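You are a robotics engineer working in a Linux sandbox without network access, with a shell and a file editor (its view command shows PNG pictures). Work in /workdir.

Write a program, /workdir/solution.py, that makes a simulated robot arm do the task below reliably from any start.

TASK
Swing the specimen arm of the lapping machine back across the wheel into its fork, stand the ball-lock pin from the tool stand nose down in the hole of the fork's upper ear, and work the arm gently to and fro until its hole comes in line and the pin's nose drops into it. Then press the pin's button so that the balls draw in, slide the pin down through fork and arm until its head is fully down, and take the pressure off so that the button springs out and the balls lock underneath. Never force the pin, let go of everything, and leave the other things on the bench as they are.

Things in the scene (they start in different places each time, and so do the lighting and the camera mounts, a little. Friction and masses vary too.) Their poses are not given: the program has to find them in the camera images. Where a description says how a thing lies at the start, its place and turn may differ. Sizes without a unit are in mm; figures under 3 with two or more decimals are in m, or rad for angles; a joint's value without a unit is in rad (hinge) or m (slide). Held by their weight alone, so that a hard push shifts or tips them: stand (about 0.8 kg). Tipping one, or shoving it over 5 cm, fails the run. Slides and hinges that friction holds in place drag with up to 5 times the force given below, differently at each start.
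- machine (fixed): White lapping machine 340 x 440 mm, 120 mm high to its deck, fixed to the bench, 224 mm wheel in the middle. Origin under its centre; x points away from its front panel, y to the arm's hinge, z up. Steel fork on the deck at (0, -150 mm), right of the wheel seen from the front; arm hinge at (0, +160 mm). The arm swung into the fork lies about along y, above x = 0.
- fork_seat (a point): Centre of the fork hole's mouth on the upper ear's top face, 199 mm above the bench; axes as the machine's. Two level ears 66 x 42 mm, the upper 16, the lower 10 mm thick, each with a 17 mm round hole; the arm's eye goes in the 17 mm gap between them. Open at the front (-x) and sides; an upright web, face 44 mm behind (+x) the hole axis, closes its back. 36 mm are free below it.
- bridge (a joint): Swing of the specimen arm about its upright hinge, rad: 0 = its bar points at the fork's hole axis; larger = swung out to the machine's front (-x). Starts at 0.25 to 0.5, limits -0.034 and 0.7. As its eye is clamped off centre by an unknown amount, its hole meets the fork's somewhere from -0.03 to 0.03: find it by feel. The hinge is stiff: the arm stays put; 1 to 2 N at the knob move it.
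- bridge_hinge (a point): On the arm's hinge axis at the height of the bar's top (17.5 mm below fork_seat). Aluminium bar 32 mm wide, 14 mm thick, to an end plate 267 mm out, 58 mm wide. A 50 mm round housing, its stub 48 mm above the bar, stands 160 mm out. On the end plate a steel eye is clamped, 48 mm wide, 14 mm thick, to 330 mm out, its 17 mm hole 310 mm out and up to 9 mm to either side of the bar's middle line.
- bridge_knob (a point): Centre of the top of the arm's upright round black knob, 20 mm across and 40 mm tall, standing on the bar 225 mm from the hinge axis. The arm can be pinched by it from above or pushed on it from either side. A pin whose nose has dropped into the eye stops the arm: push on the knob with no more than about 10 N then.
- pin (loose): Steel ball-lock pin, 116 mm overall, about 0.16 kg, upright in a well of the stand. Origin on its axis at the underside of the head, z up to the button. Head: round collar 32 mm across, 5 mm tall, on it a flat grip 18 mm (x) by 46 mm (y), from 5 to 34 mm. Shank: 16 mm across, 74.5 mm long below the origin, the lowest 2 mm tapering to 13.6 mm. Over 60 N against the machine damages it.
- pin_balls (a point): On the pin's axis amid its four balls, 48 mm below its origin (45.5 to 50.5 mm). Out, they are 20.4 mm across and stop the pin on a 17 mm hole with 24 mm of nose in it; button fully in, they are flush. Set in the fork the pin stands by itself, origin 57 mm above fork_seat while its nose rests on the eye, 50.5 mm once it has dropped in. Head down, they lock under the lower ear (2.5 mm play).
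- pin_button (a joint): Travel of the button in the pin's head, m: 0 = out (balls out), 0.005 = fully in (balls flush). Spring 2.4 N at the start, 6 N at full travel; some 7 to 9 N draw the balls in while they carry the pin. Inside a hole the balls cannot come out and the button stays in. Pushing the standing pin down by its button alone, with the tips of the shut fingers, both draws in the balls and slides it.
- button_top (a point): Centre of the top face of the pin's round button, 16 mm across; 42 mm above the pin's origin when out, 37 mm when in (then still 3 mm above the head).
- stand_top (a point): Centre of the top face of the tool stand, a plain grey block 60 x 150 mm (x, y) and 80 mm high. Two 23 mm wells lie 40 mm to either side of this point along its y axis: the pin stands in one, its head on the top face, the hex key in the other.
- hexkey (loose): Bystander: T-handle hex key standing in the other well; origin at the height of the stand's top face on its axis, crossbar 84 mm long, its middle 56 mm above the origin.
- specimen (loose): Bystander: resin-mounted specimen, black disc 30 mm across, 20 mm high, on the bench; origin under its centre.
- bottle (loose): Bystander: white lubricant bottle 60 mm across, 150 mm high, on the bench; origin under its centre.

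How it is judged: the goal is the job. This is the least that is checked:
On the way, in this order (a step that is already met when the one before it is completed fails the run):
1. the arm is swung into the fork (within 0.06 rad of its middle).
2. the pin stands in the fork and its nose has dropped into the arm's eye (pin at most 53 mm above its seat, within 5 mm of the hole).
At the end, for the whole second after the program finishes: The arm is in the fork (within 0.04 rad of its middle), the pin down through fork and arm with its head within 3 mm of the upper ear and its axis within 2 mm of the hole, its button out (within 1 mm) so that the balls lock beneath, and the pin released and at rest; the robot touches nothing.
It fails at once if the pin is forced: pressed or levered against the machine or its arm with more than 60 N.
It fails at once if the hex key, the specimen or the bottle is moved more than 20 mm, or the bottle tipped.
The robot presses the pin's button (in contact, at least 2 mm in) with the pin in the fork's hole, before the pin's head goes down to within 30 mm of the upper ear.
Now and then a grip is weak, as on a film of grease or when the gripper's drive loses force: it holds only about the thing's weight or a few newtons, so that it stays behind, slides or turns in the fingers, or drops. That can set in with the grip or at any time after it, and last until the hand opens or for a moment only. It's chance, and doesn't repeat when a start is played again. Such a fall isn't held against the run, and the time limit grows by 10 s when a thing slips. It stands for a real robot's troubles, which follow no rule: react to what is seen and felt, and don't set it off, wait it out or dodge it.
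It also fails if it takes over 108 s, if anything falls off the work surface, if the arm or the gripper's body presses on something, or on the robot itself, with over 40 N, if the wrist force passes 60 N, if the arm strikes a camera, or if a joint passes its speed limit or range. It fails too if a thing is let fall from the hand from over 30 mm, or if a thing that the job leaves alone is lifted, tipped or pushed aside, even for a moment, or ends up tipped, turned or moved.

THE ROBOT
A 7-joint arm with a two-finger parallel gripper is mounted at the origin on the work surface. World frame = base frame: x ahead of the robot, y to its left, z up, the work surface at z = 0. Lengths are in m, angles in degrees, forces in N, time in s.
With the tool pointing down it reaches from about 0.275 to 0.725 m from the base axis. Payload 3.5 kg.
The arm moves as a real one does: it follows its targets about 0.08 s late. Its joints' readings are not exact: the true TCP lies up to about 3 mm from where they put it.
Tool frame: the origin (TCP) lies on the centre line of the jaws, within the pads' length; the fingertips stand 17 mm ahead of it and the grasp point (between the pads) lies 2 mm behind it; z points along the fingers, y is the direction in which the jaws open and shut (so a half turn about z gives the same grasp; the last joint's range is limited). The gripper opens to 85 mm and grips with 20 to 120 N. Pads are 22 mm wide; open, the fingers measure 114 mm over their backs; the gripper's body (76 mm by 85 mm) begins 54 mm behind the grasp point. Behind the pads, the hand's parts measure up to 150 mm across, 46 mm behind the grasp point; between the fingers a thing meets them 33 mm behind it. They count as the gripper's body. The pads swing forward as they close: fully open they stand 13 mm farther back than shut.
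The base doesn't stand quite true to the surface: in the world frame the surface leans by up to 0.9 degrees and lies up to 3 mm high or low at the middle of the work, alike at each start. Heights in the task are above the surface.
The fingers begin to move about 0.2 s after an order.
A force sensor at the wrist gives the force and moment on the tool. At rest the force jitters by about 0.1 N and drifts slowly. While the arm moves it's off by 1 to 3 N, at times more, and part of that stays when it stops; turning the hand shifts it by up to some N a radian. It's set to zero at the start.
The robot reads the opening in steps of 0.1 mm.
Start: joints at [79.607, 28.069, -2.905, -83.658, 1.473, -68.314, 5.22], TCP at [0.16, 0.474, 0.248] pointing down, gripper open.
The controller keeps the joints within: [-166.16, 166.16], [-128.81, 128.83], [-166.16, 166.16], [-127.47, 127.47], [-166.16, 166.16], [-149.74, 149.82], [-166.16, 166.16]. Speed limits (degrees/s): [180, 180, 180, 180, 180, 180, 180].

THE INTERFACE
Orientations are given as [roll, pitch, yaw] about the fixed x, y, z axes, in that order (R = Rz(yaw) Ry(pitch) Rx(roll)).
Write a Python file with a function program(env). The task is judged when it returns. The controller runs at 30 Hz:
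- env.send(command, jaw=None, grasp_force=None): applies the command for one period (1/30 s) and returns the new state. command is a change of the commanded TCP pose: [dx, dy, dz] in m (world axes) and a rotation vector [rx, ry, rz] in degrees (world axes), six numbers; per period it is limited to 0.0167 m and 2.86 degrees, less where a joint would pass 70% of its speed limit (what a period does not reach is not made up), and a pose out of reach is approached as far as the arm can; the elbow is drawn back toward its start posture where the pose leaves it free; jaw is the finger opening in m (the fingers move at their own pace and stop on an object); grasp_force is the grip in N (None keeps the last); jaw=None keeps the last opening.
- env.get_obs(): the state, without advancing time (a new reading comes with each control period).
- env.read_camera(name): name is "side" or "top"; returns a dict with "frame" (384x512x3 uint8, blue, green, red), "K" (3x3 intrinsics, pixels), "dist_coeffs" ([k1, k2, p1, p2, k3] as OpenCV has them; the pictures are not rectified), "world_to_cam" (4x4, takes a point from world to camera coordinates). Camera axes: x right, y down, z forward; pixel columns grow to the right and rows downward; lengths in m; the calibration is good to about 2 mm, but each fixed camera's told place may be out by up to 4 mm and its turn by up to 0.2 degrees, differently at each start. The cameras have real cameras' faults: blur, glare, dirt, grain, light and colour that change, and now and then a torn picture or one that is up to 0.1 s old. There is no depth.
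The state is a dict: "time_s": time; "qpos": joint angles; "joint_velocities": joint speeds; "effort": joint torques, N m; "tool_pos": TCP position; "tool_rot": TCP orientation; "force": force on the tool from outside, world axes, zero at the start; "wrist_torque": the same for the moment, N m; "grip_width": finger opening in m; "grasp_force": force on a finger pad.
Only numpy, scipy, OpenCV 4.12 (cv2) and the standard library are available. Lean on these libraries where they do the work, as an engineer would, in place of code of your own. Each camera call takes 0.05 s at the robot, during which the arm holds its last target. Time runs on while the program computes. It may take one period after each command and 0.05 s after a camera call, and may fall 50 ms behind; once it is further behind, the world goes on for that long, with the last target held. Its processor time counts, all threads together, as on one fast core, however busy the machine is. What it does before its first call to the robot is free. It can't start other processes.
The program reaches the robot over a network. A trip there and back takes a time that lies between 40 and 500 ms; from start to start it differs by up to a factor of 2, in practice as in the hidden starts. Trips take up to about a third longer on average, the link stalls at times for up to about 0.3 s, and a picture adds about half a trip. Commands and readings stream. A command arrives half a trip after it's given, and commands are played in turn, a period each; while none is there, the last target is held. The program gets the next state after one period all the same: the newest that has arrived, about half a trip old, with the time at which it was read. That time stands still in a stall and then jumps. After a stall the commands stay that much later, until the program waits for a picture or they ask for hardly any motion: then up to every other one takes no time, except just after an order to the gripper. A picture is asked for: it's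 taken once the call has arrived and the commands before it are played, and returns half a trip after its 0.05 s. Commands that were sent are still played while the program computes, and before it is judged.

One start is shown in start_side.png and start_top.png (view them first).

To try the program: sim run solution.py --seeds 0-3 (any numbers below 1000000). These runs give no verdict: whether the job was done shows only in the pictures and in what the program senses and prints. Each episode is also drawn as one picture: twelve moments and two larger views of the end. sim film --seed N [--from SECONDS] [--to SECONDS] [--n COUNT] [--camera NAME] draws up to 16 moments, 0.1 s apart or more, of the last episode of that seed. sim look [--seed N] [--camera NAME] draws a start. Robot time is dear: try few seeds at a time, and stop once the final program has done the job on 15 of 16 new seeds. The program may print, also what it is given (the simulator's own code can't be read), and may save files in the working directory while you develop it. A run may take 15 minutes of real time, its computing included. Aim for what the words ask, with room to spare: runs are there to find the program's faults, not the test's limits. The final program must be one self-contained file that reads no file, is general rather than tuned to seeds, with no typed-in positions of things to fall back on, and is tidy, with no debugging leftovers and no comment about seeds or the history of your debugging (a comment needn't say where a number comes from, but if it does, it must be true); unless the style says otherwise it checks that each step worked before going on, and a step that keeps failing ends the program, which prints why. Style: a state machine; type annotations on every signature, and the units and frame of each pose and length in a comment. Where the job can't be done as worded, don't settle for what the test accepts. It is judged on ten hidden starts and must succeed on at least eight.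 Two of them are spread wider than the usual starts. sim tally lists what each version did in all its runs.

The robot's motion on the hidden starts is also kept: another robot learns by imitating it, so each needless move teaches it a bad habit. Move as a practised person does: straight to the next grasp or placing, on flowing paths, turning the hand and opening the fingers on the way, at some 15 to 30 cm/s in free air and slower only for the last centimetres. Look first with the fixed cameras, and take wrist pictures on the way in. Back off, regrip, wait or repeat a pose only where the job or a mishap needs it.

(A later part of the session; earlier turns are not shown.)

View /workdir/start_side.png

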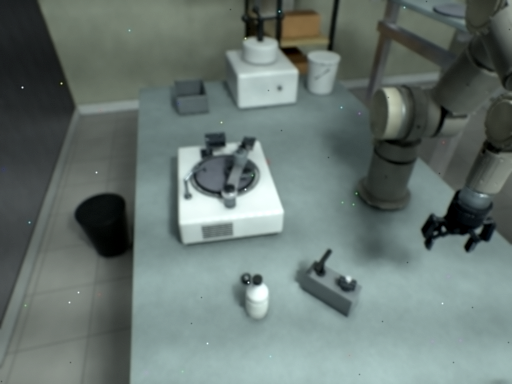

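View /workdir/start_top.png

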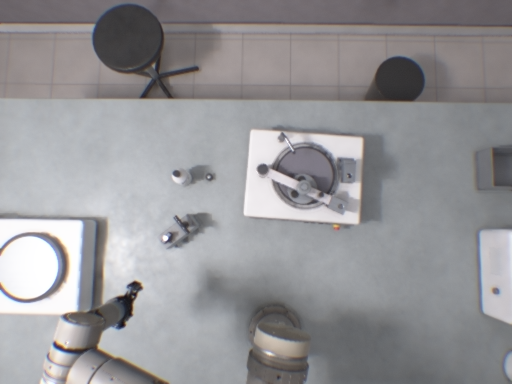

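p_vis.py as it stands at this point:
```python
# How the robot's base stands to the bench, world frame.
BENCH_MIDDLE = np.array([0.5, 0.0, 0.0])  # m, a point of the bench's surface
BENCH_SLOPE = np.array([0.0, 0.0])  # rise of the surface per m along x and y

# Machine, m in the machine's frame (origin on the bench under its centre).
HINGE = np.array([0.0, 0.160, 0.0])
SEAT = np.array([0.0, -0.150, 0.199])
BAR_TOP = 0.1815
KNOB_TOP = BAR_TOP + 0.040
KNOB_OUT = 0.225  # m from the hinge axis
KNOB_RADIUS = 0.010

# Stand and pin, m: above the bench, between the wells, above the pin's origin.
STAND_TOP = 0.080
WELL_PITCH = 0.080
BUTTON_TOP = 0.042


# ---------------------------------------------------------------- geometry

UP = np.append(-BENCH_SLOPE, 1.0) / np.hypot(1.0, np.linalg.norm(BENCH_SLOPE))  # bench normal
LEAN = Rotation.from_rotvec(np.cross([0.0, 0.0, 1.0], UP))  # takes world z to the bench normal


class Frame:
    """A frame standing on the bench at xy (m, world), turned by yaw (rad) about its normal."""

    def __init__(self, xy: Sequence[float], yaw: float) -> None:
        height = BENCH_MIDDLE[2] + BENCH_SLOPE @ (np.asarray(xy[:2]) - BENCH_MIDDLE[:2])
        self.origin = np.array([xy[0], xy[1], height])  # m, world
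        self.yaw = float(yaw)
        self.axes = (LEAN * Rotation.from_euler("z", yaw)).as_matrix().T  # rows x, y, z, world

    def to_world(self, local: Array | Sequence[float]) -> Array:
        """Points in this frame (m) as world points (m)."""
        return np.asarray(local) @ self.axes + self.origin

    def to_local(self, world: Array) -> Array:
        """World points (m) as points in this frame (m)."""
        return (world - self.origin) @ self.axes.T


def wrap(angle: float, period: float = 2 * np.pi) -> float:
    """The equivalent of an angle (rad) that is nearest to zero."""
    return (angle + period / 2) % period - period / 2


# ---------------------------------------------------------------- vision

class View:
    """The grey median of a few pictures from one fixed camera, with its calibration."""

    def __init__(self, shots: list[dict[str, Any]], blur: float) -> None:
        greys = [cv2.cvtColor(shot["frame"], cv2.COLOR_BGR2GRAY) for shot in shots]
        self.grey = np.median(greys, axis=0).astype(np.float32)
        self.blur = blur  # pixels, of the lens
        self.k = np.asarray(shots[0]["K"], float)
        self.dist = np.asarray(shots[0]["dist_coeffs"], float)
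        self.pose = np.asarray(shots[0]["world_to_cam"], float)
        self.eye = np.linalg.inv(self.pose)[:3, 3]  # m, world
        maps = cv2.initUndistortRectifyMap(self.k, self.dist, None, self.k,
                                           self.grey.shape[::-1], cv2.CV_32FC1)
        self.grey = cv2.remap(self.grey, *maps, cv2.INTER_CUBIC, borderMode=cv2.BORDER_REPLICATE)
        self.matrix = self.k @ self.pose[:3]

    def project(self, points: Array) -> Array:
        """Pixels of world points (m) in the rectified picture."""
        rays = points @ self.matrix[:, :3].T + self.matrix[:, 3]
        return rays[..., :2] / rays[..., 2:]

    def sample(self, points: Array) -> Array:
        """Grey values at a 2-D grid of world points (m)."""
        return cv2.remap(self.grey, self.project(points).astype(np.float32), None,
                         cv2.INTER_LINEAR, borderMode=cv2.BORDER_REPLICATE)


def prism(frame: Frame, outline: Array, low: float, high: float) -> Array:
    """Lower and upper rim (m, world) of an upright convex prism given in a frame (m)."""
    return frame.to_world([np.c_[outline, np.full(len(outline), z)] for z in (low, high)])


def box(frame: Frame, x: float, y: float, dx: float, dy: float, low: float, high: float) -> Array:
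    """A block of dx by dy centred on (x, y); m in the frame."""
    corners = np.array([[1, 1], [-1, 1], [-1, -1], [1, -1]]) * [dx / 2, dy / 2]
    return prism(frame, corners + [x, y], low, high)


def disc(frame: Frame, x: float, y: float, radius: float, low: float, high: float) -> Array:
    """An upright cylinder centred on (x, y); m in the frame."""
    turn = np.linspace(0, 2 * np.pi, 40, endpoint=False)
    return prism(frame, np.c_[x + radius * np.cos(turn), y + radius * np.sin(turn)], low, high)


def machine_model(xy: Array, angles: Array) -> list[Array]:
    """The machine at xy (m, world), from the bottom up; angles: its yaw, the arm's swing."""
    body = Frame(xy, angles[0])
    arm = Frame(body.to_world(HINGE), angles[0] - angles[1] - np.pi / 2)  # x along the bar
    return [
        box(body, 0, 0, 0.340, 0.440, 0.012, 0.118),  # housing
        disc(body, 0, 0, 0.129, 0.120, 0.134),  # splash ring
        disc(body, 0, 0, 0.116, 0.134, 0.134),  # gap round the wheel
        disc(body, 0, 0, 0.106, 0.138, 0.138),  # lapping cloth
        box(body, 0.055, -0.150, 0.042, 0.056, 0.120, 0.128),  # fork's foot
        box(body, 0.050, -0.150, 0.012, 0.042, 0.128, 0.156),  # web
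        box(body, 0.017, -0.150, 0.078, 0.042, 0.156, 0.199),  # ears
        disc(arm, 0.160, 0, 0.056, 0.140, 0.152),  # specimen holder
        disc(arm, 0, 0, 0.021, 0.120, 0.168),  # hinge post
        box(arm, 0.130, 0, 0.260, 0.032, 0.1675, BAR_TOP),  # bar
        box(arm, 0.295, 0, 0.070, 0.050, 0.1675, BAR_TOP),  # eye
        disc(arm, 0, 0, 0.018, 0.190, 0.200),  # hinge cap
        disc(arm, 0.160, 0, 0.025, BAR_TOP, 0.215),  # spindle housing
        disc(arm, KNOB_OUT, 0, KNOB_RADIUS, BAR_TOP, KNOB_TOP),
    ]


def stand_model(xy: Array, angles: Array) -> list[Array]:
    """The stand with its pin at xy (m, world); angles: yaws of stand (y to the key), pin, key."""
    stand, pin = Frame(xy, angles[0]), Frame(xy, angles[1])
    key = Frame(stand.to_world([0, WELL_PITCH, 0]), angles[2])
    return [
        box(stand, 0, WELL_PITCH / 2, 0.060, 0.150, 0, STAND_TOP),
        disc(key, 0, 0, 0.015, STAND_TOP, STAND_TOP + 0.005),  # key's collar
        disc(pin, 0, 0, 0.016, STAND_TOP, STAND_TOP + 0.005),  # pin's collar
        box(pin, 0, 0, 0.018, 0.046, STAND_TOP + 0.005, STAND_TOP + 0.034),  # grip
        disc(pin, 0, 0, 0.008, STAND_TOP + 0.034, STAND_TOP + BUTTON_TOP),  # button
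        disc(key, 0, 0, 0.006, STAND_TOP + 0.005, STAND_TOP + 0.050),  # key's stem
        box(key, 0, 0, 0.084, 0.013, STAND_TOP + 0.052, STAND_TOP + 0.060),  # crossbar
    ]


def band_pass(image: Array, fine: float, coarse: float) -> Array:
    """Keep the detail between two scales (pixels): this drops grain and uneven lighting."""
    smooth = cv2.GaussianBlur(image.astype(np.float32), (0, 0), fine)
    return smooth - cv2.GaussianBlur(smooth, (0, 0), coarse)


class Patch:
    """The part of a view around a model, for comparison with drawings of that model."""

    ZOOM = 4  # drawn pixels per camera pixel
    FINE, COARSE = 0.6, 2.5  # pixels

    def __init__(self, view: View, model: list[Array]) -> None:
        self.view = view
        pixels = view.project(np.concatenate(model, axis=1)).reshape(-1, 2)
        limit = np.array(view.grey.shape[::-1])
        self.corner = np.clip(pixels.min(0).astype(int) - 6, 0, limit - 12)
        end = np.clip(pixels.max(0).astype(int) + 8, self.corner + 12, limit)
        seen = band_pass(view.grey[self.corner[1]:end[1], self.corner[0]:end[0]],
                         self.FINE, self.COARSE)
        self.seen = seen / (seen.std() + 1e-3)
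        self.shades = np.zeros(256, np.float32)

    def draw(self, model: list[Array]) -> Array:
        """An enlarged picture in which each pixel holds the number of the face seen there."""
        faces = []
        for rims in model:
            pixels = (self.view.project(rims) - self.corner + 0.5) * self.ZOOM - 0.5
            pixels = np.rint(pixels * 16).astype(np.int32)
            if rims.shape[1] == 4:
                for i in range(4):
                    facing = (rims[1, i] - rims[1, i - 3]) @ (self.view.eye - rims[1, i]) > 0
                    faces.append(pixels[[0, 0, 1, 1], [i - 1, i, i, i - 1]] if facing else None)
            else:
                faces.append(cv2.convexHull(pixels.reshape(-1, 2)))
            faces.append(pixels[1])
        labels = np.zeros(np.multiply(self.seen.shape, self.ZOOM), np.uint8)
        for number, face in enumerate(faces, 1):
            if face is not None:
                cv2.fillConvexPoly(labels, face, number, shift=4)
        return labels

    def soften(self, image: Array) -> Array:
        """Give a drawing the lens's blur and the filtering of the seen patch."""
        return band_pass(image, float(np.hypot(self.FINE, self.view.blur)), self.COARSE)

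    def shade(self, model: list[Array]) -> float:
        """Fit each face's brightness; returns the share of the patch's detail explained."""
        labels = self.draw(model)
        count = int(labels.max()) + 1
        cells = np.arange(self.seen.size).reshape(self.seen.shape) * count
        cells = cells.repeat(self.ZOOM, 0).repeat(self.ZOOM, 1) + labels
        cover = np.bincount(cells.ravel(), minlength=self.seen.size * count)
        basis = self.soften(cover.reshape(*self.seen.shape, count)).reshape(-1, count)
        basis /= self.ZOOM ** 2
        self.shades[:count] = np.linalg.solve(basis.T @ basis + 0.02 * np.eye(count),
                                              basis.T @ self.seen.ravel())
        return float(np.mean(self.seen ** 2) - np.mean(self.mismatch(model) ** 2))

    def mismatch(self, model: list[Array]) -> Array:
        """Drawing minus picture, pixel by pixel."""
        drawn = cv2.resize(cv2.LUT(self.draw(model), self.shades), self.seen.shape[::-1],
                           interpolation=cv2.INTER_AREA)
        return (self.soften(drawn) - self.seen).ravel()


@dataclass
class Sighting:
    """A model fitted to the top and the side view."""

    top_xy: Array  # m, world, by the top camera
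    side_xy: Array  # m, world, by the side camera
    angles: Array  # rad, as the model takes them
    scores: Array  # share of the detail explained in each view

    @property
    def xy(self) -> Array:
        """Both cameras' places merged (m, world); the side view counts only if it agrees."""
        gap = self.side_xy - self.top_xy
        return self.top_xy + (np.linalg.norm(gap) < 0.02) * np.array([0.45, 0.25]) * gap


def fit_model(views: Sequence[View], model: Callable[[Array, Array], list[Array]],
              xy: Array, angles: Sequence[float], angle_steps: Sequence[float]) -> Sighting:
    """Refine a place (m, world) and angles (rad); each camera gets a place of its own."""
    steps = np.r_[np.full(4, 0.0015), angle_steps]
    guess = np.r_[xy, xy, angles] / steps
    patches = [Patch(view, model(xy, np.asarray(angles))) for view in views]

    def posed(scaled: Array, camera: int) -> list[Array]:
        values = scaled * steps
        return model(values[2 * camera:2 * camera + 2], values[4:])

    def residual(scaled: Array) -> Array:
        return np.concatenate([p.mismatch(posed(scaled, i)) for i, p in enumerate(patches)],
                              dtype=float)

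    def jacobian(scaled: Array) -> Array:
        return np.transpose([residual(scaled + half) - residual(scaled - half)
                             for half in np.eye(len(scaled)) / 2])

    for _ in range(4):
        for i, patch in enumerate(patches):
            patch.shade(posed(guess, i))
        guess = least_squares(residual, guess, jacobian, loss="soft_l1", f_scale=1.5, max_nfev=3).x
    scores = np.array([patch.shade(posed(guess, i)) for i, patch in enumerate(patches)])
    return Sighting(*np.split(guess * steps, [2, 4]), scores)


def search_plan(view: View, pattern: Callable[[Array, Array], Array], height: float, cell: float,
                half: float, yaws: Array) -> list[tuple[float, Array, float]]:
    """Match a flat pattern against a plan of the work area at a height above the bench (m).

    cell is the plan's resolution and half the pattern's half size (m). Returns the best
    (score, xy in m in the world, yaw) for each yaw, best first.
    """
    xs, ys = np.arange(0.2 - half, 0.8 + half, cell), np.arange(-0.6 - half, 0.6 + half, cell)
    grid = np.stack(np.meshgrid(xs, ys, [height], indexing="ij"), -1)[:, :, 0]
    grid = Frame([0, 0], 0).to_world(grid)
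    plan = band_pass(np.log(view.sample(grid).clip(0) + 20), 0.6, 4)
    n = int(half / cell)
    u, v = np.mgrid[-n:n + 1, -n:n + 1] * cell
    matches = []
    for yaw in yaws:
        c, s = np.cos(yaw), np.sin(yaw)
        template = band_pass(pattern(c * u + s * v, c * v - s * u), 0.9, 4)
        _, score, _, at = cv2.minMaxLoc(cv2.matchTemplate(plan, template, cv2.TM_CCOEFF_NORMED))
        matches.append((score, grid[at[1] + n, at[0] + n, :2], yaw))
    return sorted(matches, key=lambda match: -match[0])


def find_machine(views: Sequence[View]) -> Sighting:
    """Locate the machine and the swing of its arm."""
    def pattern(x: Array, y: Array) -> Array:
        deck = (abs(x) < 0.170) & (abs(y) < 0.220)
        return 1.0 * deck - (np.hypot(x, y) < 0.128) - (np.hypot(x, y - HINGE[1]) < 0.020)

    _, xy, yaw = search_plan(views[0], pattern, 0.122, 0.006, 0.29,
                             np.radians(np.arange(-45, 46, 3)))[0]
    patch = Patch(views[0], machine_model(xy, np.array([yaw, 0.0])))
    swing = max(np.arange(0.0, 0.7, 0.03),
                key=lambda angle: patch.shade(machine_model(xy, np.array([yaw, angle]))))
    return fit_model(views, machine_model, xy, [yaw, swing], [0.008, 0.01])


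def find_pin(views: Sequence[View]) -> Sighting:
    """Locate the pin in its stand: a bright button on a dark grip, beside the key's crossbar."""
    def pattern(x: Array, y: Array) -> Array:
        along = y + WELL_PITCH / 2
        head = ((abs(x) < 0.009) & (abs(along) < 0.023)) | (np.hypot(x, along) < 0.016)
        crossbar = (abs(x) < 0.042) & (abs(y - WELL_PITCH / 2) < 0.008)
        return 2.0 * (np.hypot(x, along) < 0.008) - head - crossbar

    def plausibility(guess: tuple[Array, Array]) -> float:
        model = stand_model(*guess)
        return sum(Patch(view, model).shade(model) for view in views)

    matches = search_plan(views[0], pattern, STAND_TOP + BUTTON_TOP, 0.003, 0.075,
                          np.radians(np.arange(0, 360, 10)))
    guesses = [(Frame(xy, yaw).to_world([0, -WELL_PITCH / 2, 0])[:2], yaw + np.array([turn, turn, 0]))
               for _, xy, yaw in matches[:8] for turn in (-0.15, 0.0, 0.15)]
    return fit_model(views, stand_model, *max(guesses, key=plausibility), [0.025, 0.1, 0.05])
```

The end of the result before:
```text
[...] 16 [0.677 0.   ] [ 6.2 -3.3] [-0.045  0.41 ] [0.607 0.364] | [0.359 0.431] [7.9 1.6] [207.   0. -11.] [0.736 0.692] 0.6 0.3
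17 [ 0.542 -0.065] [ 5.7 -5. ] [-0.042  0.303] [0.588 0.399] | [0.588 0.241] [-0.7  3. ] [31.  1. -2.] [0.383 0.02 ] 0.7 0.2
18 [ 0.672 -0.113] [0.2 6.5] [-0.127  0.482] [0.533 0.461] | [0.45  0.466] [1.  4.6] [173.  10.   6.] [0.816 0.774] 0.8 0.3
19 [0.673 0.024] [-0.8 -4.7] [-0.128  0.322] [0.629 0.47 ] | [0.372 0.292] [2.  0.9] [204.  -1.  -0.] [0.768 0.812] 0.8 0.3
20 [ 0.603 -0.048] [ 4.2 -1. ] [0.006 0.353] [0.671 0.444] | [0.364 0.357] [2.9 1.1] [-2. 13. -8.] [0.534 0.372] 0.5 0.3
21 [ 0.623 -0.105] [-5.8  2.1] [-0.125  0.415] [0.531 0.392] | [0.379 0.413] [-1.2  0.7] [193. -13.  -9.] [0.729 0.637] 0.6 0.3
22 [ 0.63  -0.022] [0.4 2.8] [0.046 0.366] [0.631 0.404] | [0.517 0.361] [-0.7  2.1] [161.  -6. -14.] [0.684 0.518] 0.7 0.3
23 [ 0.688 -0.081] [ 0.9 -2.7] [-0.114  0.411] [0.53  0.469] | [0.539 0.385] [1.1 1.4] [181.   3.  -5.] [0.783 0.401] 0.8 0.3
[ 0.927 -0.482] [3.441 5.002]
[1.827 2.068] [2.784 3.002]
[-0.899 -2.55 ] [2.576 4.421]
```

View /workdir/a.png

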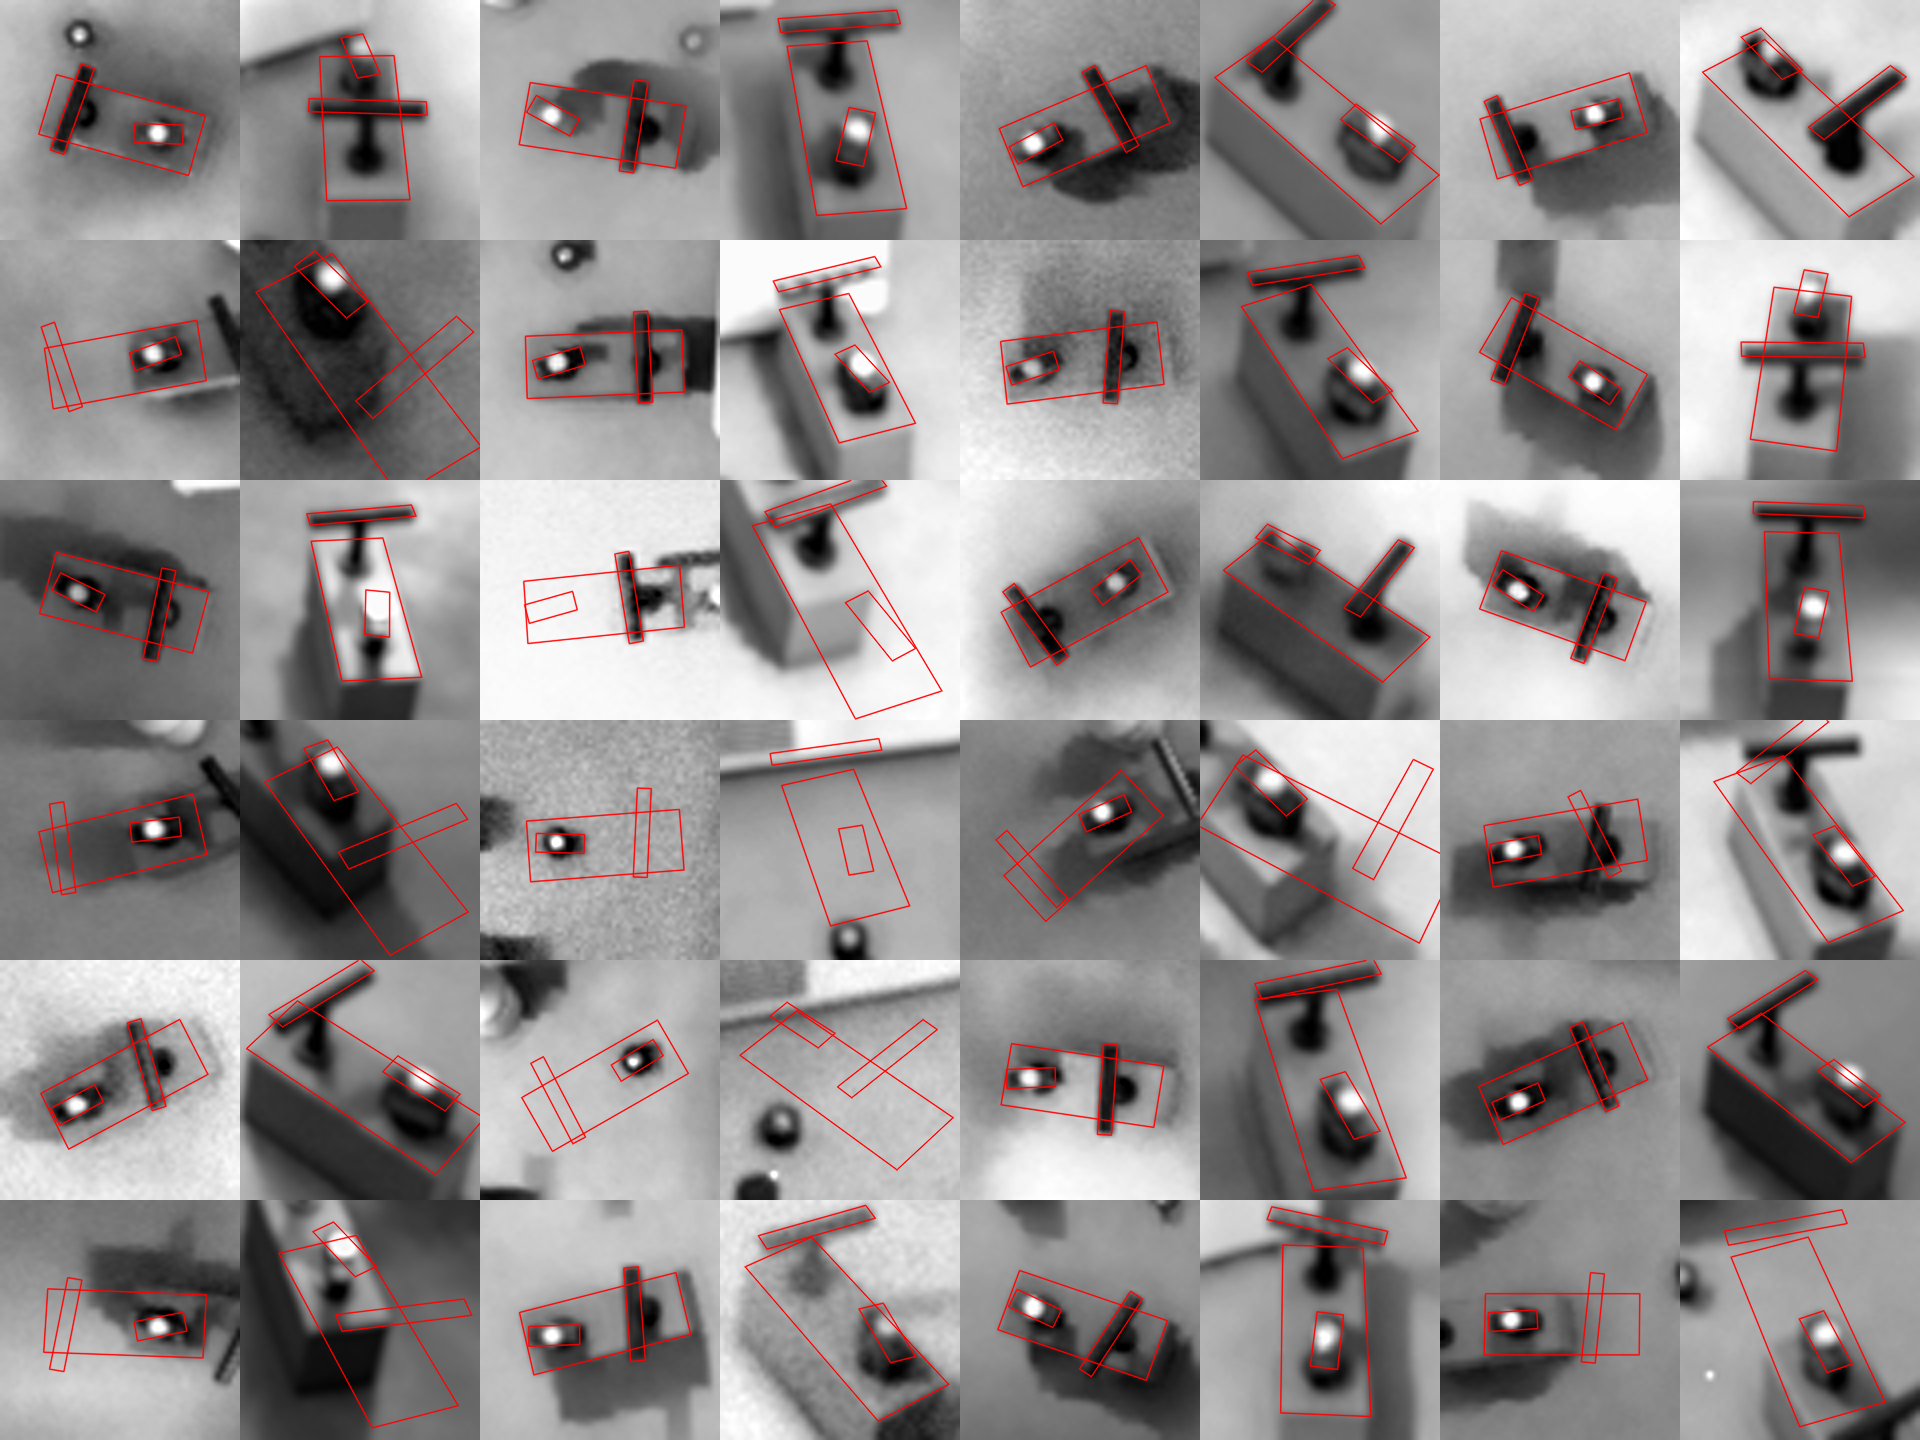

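```bash
cd /workdir; python3 - <<'E'
s=open('p_vis.py').read()
s=s.replace("""        self.seen = seen / (seen.std() + 1e-3)
""","""        self.detail = float(np.sum(seen ** 2))
        self.seen = seen / (seen.std() + 1e-3)
""")
a=s.index("def search_plan");b=s.index("def find_machine")
s=s[:a]+'''class Plan:
    """The work area seen from straight above at a height over the bench, in square cells (m)."""

    def __init__(self, view: View, height: float, cell: float) -> None:
        cells = np.meshgrid(np.arange(0.1, 1.0, cell), np.arange(-0.7, 0.7, cell), indexing="ij")
        self.points = Frame([0, 0], 0).to_world(np.dstack([*cells, 0 * cells[0] + height]))
        self.image = band_pass(np.log(view.sample(self.points).clip(0) + 20), 0.6, 4)
        self.cell = cell

    def match(self, pattern: Callable[[Array, Array], Array], half: float, yaw: float) -> Array:
        """Each cell's likeness (-1 to 1) to a flat pattern of a half size (m), turned by yaw."""
        n = int(half / self.cell)
        u, v = np.mgrid[-n:n + 1, -n:n + 1] * self.cell
        c, s = np.cos(yaw), np.sin(yaw)
        template = band_pass(pattern(c * u + s * v, c * v - s * u), 0.9, 4)
        return cv2.matchTemplate(np.pad(self.image, n), template, cv2.TM_CCOEFF_NORMED)

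    def peak(self, likeness: Array) -> tuple[float, Array]:
        """The best likeness and its place (xy, m, world)."""
        _, score, _, (column, row) = cv2.minMaxLoc(likeness)
        return score, self.points[row, column, :2]


def find_machine(views: Sequence[View]) -> Sighting:
    """Locate the machine and the swing of its arm."""
    def deck(x: Array, y: Array) -> Array:
        white = (abs(x) < 0.170) & (abs(y) < 0.220)
        return 1.0 * white - (np.hypot(x, y) < 0.128) - (np.hypot(x, y - HINGE[1]) < 0.020)

    plan = Plan(views[0], 0.122, 0.006)
    _, xy, yaw = max(((*plan.peak(plan.match(deck, 0.27, yaw)), yaw)
                      for yaw in np.radians(np.arange(-45, 46, 3))), key=lambda found: found[0])
    patch = Patch(views[0], machine_model(xy, np.array([yaw, 0.0])))
    swing = max(np.arange(0.0, 0.7, 0.03),
                key=lambda angle: patch.shade(machine_model(xy, np.array([yaw, angle]))))
    return fit_model(views, machine_model, xy, [yaw, swing], [0.008, 0.01])


def find_pin(views: Sequence[View]) -> Sighting:
    """Locate the pin in its stand: a bright button on a dark grip, beside the key's crossbar."""
    def head(x: Array, y: Array) -> Array:
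        return 2.0 * (np.hypot(x, y) < 0.008) - (np.hypot(x, y) < 0.018)

    def crossbar(x: Array, y: Array) -> Array:
        return -1.0 * ((abs(x) < 0.042) & (abs(y) < 0.008))

    def evidence(guess: tuple[Array, Array]) -> float:
        model = stand_model(*guess)
        patches = [Patch(view, model) for view in views]
        return float(np.prod([patch.shade(model) ** 3 * patch.detail for patch in patches]))

    plan = Plan(views[0], STAND_TOP + BUTTON_TOP, 0.003)
    yaws = np.radians(np.arange(0, 360, 5))
    heads = plan.match(head, 0.030, 0.0).clip(0)
    bars = np.array([plan.match(crossbar, 0.050, yaw) for yaw in yaws[:36:2]]).clip(0)
    pairs = []
    for i, yaw in enumerate(yaws):
        shift = np.rint(np.array([np.sin(yaw), -np.cos(yaw)]) * WELL_PITCH / plan.cell).astype(int)
        across = bars[(i // 2 + np.arange(-2, 3)) % len(bars)].max(0)
        beside = np.roll(cv2.dilate(across, np.ones((3, 3))), shift, (0, 1))
        pairs.append((*plan.peak(heads * beside), yaw))
    pairs.sort(key=lambda pair: -pair[0])
    guesses = [(xy, yaw + np.array([0.0, 0.0, turn]))
               for score, xy, yaw in pairs[:8] if score > 0.75 * pairs[0][0]
               for turn in (-0.2, 0.0, 0.2)]
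    return fit_model(views, stand_model, *max(guesses, key=evidence), [0.025, 0.1, 0.05])


'''
open('p_vis.py','w').write(s)
E
python3 tv.py
```

View /workdir/a.png

```text
0 [ 0.606 -0.113] [ 5.7 -4.9] [0.131 0.319] [0.693 0.41 ] | [0.467 0.203] [ 6.7 -3.8] [343.  11.  -3.] [0.733 0.681] 0.9 0.3
1 [ 0.653 -0.094] [-3.2  3.1] [-0.147  0.448] [0.646 0.424] | [0.595 0.224] [-2.3  1.9] [179.  -2.  -7.] [0.245 0.088] 0.7 0.3
2 [ 0.663 -0.066] [0.3 3.1] [-0.125  0.4  ] [0.7   0.417] | [0.592 0.259] [-0.3  1.9] [167.   4.   8.] [0.304 0.111] 0.6 0.2
3 [ 0.495 -0.075] [-0.6  3.7] [0.025 0.282] [0.594 0.394] | [0.378 0.314] [1.8 6.8] [19. -3.  7.] [0.687 0.795] 0.7 0.4
4 [0.557 0.018] [ 1.8 -2.5] [-0.132  0.4  ] [0.607 0.458] | [0.507 0.464] [-0.5  0.4] [191.   9.  15.] [0.807 0.696] 0.8 0.4
5 [ 0.59 -0.14] [ 2.  -6.5] [-0.066  0.258] [0.632 0.333] | [0.508 0.234] [1.2 0.3] [182.  15.   1.] [0.613 0.618] 0.7 0.4
6 [ 0.578 -0.088] [1.2 2.9] [-0.04   0.491] [0.629 0.478] | [0.422 0.345] [2.3 4.6] [188.  10. -11.] [0.737 0.763] 0.7 0.3
7 [ 0.567 -0.184] [0.5 6.3] [-0.082  0.328] [0.658 0.397] | [0.42  0.247] [0.8 4.5] [332.  -4.  10.] [0.675 0.629] 0.7 0.3
8 [ 0.686 -0.01 ] [-0.5 -3.2] [0.09  0.465] [0.649 0.462] | [0.402 0.275] [ 0.1 -0. ] [167. -11.   4.] [0.675 0.752] 0.7 0.3
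9 [0.526 0.012] [ 1.7 10.7] [0.078 0.426] [0.523 0.356] | [0.457 0.333] [-0.5  6.4] [0. 9. 9.] [0.54  0.548] 0.8 0.4
10 [ 0.64 -0.16] [0.4 6.2] [-0.107  0.369] [0.672 0.461] | [0.412 0.253] [0.4 6.9] [30. 10.  9.] [0.741 0.75 ] 0.7 0.3
11 [ 0.658 -0.105] [ 7.  -3.5] [-0.14   0.282] [0.464 0.482] | [0.444 0.301] [ 7.5 -3.3] [160. -12.  -1.] [0.615 0.71 ] 0.7 0.4
12 [ 0.501 -0.146] [  1.4 -12.4] [-0.096  0.339] [0.534 0.453] | [0.527 0.394] [ 2.9 -1.2] [201. -13.  16.] [0.623 0.584] 0.8 0.4
13 [ 0.63  -0.171] [-7.5 -3.7] [-0.071  0.268] [0.63  0.426] | [ 0.656 -0.019] [-2.9  2.9] [ 16.  -8. -19.] [0.223 0.125] 0.8 0.4
14 [0.67  0.008] [ 3.  -2.4] [0.11  0.417] [0.491 0.37 ] | [ 0.348 -0.648] [16.9 15.7] [193. -14. -13.] [0.139 0.29 ] 0.8 0.4
15 [ 0.539 -0.101] [-1.9 -1.7] [-0.137  0.394] [0.582 0.481] | [0.415 0.409] [0.6 1.1] [181.  10.  -9.] [0.675 0.781] 0.7 0.4
16 [0.677 0.001] [ 6.2 -3.4] [-0.045  0.407] [0.605 0.365] | [0.359 0.43 ] [-1.7  1. ] [219.  -6. -23.] [0.488 0.536] 0.7 0.4
17 [ 0.542 -0.065] [ 5.7 -5.6] [-0.041  0.301] [0.592 0.397] | [0.588 0.24 ] [-1.1  2.3] [175.  -5.   3.] [0.304 0.103] 0.7 0.3
18 [ 0.672 -0.113] [0.5 7.1] [-0.127  0.482] [0.533 0.463] | [0.625 0.198] [ 0.5 -0.2] [170.   3.   2.] [0.44  0.096] 0.7 0.3
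19 [0.673 0.024] [-0.9 -4.5] [-0.128  0.321] [0.628 0.47 ] | [0.373 0.291] [1.7 0.4] [204.  -0.   0.] [0.768 0.809] 0.8 0.3
20 [ 0.603 -0.048] [ 4.6 -0.8] [0.005 0.354] [0.665 0.443] | [0.615 0.116] [-2.2 -0.1] [ 32.  -9. -29.] [0.182 0.108] 0.7 0.3
21 [ 0.623 -0.105] [-5.9  1.7] [-0.126  0.415] [0.532 0.393] | [0.379 0.413] [-1.1  0.7] [193. -10.  -9.] [0.725 0.629] 0.7 0.3
22 [ 0.63  -0.022] [0.5 3.1] [0.045 0.367] [0.629 0.405] | [0.369 0.6  ] [ 0.2 -2.8] [ 15.  -5. -13.] [0.478 0.017] 0.7 0.4
23 [ 0.688 -0.082] [ 1.  -2.6] [-0.114  0.411] [0.529 0.469] | [0.727 0.08 ] [-6.   0.1] [ 30. -11. -37.] [0.232 0.257] 0.7 0.4
Traceback (most recent call last):
  File "/workdir/tv.py", line 21, in <module>
    sheet(ims,8,'a.png');sheet(im2,6,'b.png');pickle.dump(R,open('R.pkl','wb'))
    ~~~~~^^^^^^^^^^^^^^^
  File "/workdir/dev.py", line 19, in sheet
    cv2.imwrite(f,np.vstack([np.hstack(ims[i:i+n]) for i in range(0,len(ims),n)]))
                             ~~~~~~~~~^^^^^^^^^^^^
ValueError: all the input array dimensions except for the concatenation axis must match exactly, but along dimension 0, the array at index 0 has size 240 and the array at index 5 has size 220
```

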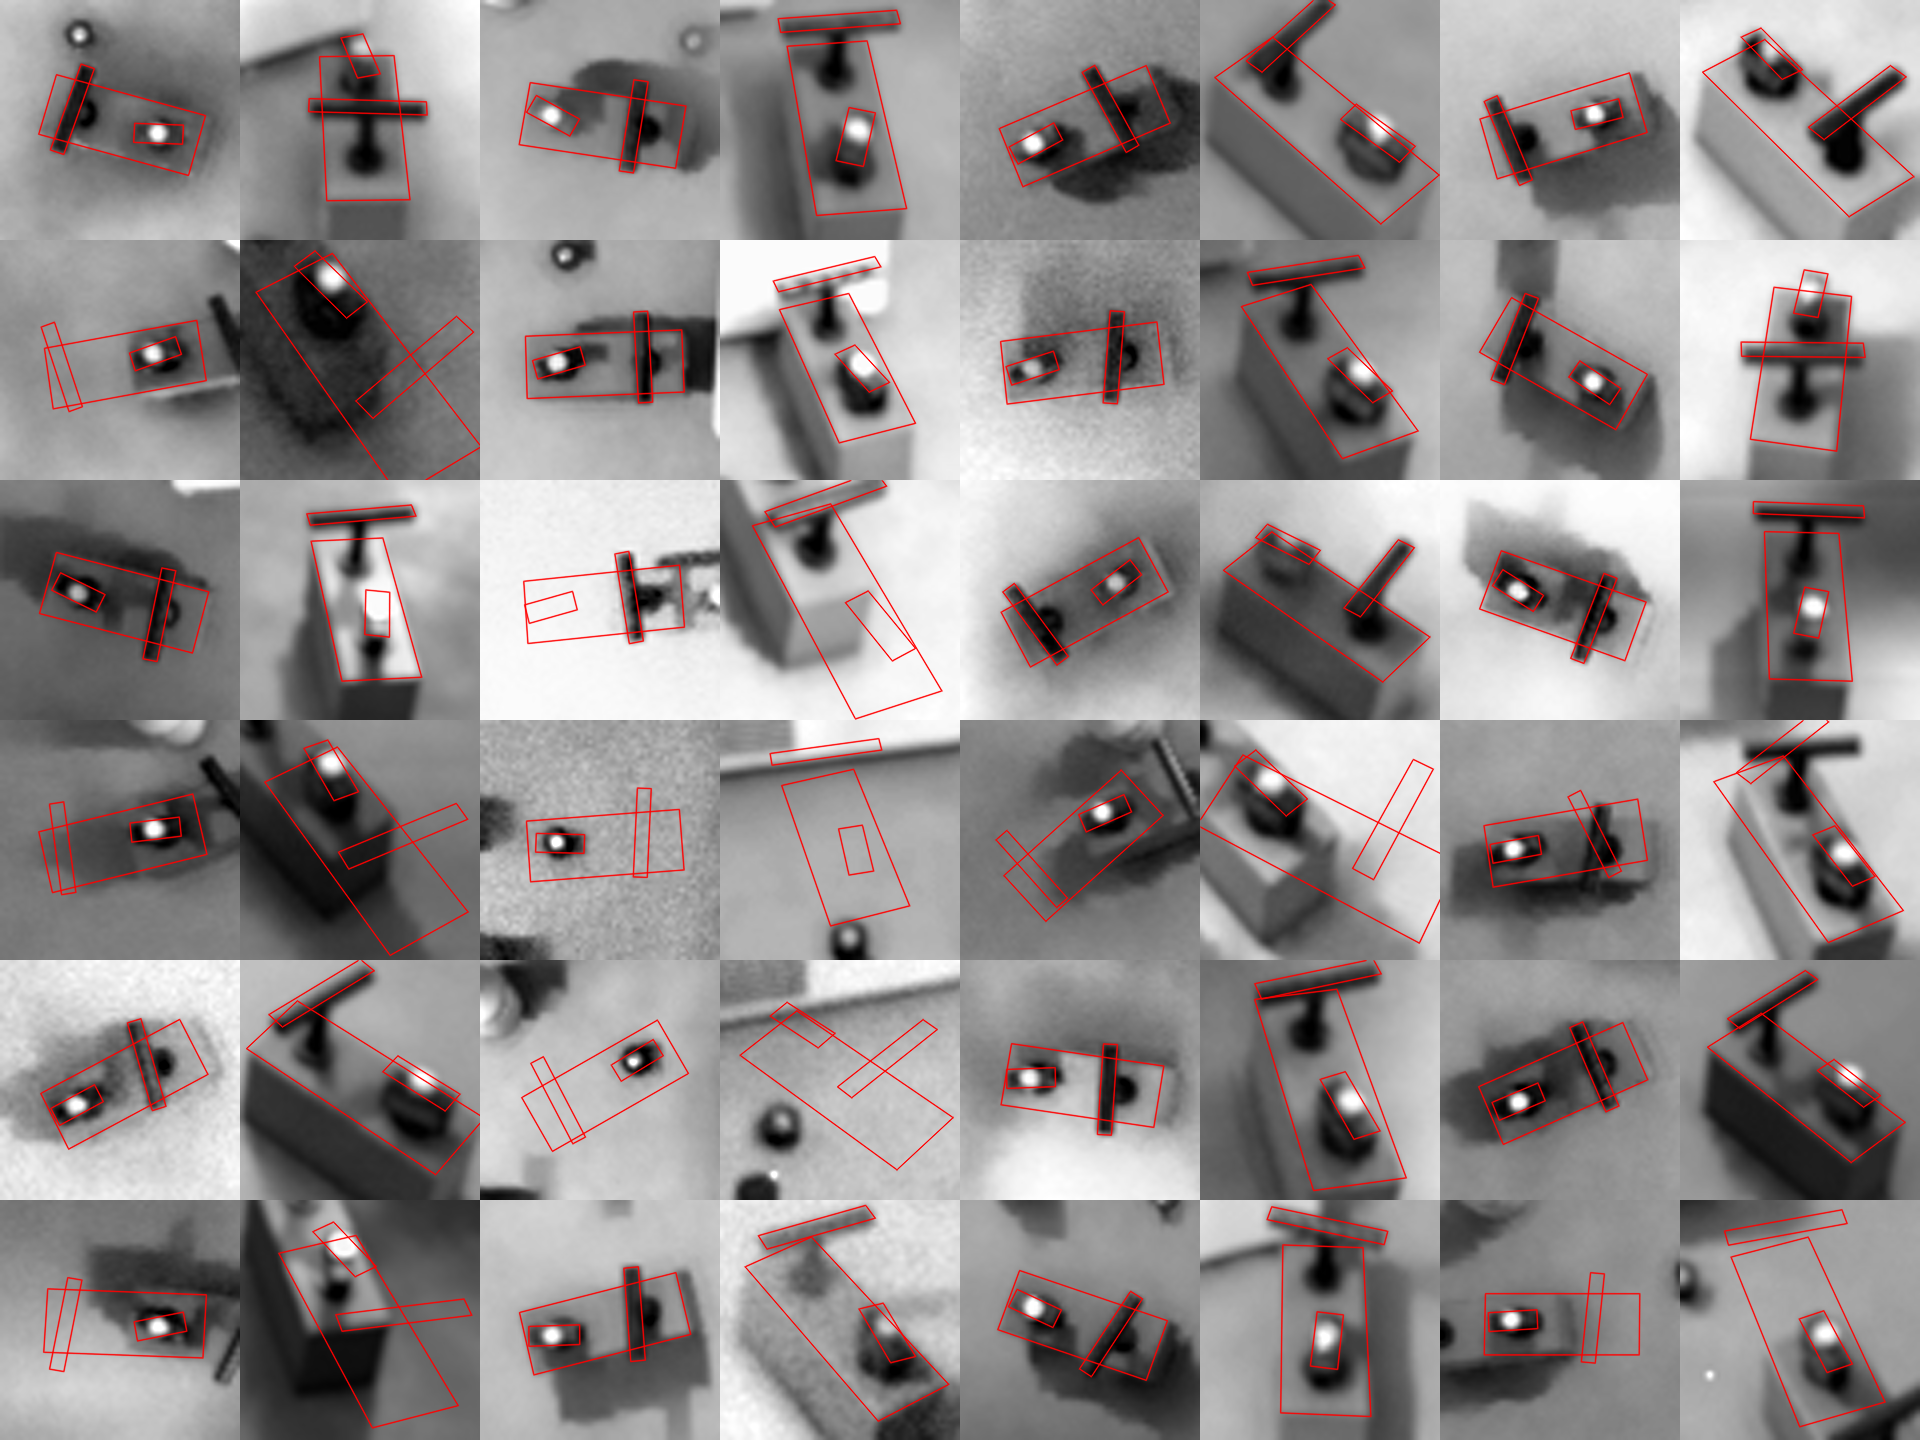

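```bash
cd /workdir; python3 - <<'E'
s=open('p_vis.py').read()
s=s.replace("""        return cv2.matchTemplate(np.pad(self.image, n), template, cv2.TM_CCOEFF_NORMED)
""","""        product = cv2.filter2D(self.image, -1, template / (template.std() * template.size))
        return product / np.sqrt(cv2.blur(self.image ** 2, template.shape) + self.FAINT ** 2)
""").replace('''square cells (m)."""
''','''square cells (m)."""

    FAINT = 0.05  # log contrast below which a match counts for little
''')
s=s.replace("""    return fit_model(views, stand_model, *max(guesses, key=evidence), [0.025, 0.1, 0.05])
""","""    fits = [fit_model(views, stand_model, *guess, [0.025, 0.1, 0.05])
            for guess in sorted(guesses, key=evidence)[-2:]]
    return max(fits, key=lambda fit: fit.scores.sum())
""")
open('p_vis.py','w').write(s)
E
python3 tv.py
```

```text
0 [ 0.606 -0.113] [ 5.7 -4.9] [0.131 0.319] [0.693 0.41 ] | [0.467 0.203] [ 6.7 -3.8] [343.  11.  -3.] [0.733 0.681] 0.9 0.6
1 [ 0.653 -0.094] [-3.2  3.1] [-0.147  0.448] [0.646 0.424] | [0.525 0.356] [-2.6  1.3] [171. -19.   0.] [0.56  0.688] 0.7 0.6
2 [ 0.663 -0.066] [0.3 3.1] [-0.125  0.4  ] [0.7   0.417] | [0.365 0.441] [4.4 6.4] [204.   5.   6.] [0.619 0.879] 0.7 0.7
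3 [ 0.495 -0.075] [-0.6  3.7] [0.025 0.282] [0.594 0.394] | [0.378 0.314] [1.9 7.1] [18. -2.  7.] [0.694 0.798] 0.7 0.7
4 [0.557 0.018] [ 1.8 -2.5] [-0.132  0.4  ] [0.607 0.458] | [0.506 0.464] [-0.5  0.4] [191.   9.  15.] [0.806 0.698] 0.7 0.6
5 [ 0.59 -0.14] [ 2.  -6.5] [-0.066  0.258] [0.632 0.333] | [0.508 0.234] [1.2 0.3] [182.  15.   1.] [0.613 0.618] 0.7 0.6
6 [ 0.578 -0.088] [1.2 2.9] [-0.04   0.491] [0.629 0.478] | [0.422 0.345] [2.4 4.7] [188.  10. -11.] [0.739 0.77 ] 0.7 0.7
7 [ 0.567 -0.184] [0.5 6.3] [-0.082  0.328] [0.658 0.397] | [0.42  0.247] [0.8 4.5] [332.  -4.  10.] [0.675 0.629] 0.7 0.5
8 [ 0.686 -0.01 ] [-0.5 -3.2] [0.09  0.465] [0.649 0.462] | [0.402 0.275] [ 0. -0.] [167. -10.   4.] [0.676 0.753] 0.7 0.6
9 [0.526 0.012] [ 1.7 10.7] [0.078 0.426] [0.523 0.356] | [0.457 0.333] [-0.5  6.4] [0. 9. 9.] [0.54  0.548] 0.8 0.7
10 [ 0.64 -0.16] [0.4 6.2] [-0.107  0.369] [0.672 0.461] | [0.412 0.253] [0.4 6.9] [30. 10.  9.] [0.741 0.75 ] 0.8 0.6
11 [ 0.658 -0.105] [ 7.  -3.5] [-0.14   0.282] [0.464 0.482] | [0.444 0.301] [ 7.7 -2.4] [160. -13.  -2.] [0.614 0.72 ] 0.8 0.7
12 [ 0.501 -0.146] [  1.4 -12.4] [-0.096  0.339] [0.534 0.453] | [0.527 0.394] [ 2.7 -1.3] [201. -14.  16.] [0.641 0.706] 0.8 0.7
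13 [ 0.63  -0.171] [-7.5 -3.7] [-0.071  0.268] [0.63  0.426] | [0.474 0.407] [-6.  -5.6] [200.  -7. -12.] [0.618 0.906] 0.7 0.7
14 [0.67  0.008] [ 3.  -2.4] [0.11  0.417] [0.491 0.37 ] | [0.56 0.44] [6.3 0.9] [203.   7.   6.] [0.536 0.41 ] 0.8 0.7
15 [ 0.539 -0.101] [-1.9 -1.7] [-0.137  0.394] [0.582 0.481] | [0.415 0.409] [0.7 1.2] [180.  10.  -9.] [0.688 0.78 ] 0.8 0.7
16 [0.677 0.001] [ 6.2 -3.4] [-0.045  0.407] [0.605 0.365] | [0.359 0.431] [8.4 2.3] [207.   2. -11.] [0.74  0.714] 0.8 0.8
17 [ 0.542 -0.065] [ 5.7 -5.6] [-0.041  0.301] [0.592 0.397] | [0.588 0.24 ] [-1.1  2.3] [175.  -5.   3.] [0.304 0.103] 0.8 0.6
18 [ 0.672 -0.113] [0.5 7.1] [-0.127  0.482] [0.533 0.463] | [0.626 0.196] [-4.8  9.7] [158. -10.  15.] [0.394 0.227] 0.7 0.6
19 [0.673 0.024] [-0.9 -4.5] [-0.128  0.321] [0.628 0.47 ] | [0.373 0.291] [1.7 0.9] [204.  -1.  -0.] [0.771 0.814] 0.8 0.6
20 [ 0.603 -0.048] [ 4.6 -0.8] [0.005 0.354] [0.665 0.443] | [0.364 0.359] [6.4 0.1] [170. -16. -18.] [0.608 0.759] 0.7 0.7
21 [ 0.623 -0.105] [-5.9  1.7] [-0.126  0.415] [0.532 0.393] | [0.379 0.413] [-1.1  0.6] [193. -12.  -9.] [0.727 0.641] 0.7 0.6
22 [ 0.63  -0.022] [0.5 3.1] [0.045 0.367] [0.629 0.405] | [0.517 0.361] [-0.5  2.4] [161.  -7. -14.] [0.682 0.527] 0.7 0.6
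23 [ 0.688 -0.082] [ 1.  -2.6] [-0.114  0.411] [0.529 0.469] | [0.727 0.08 ] [-6.   0.1] [ 30. -11. -37.] [0.232 0.257] 0.7 0.6
[ 0.966 -0.405] [3.427 5.142]
[1.202 1.892] [3.915 3.57 ]
[-0.236 -2.297] [3.021 3.41 ]
```

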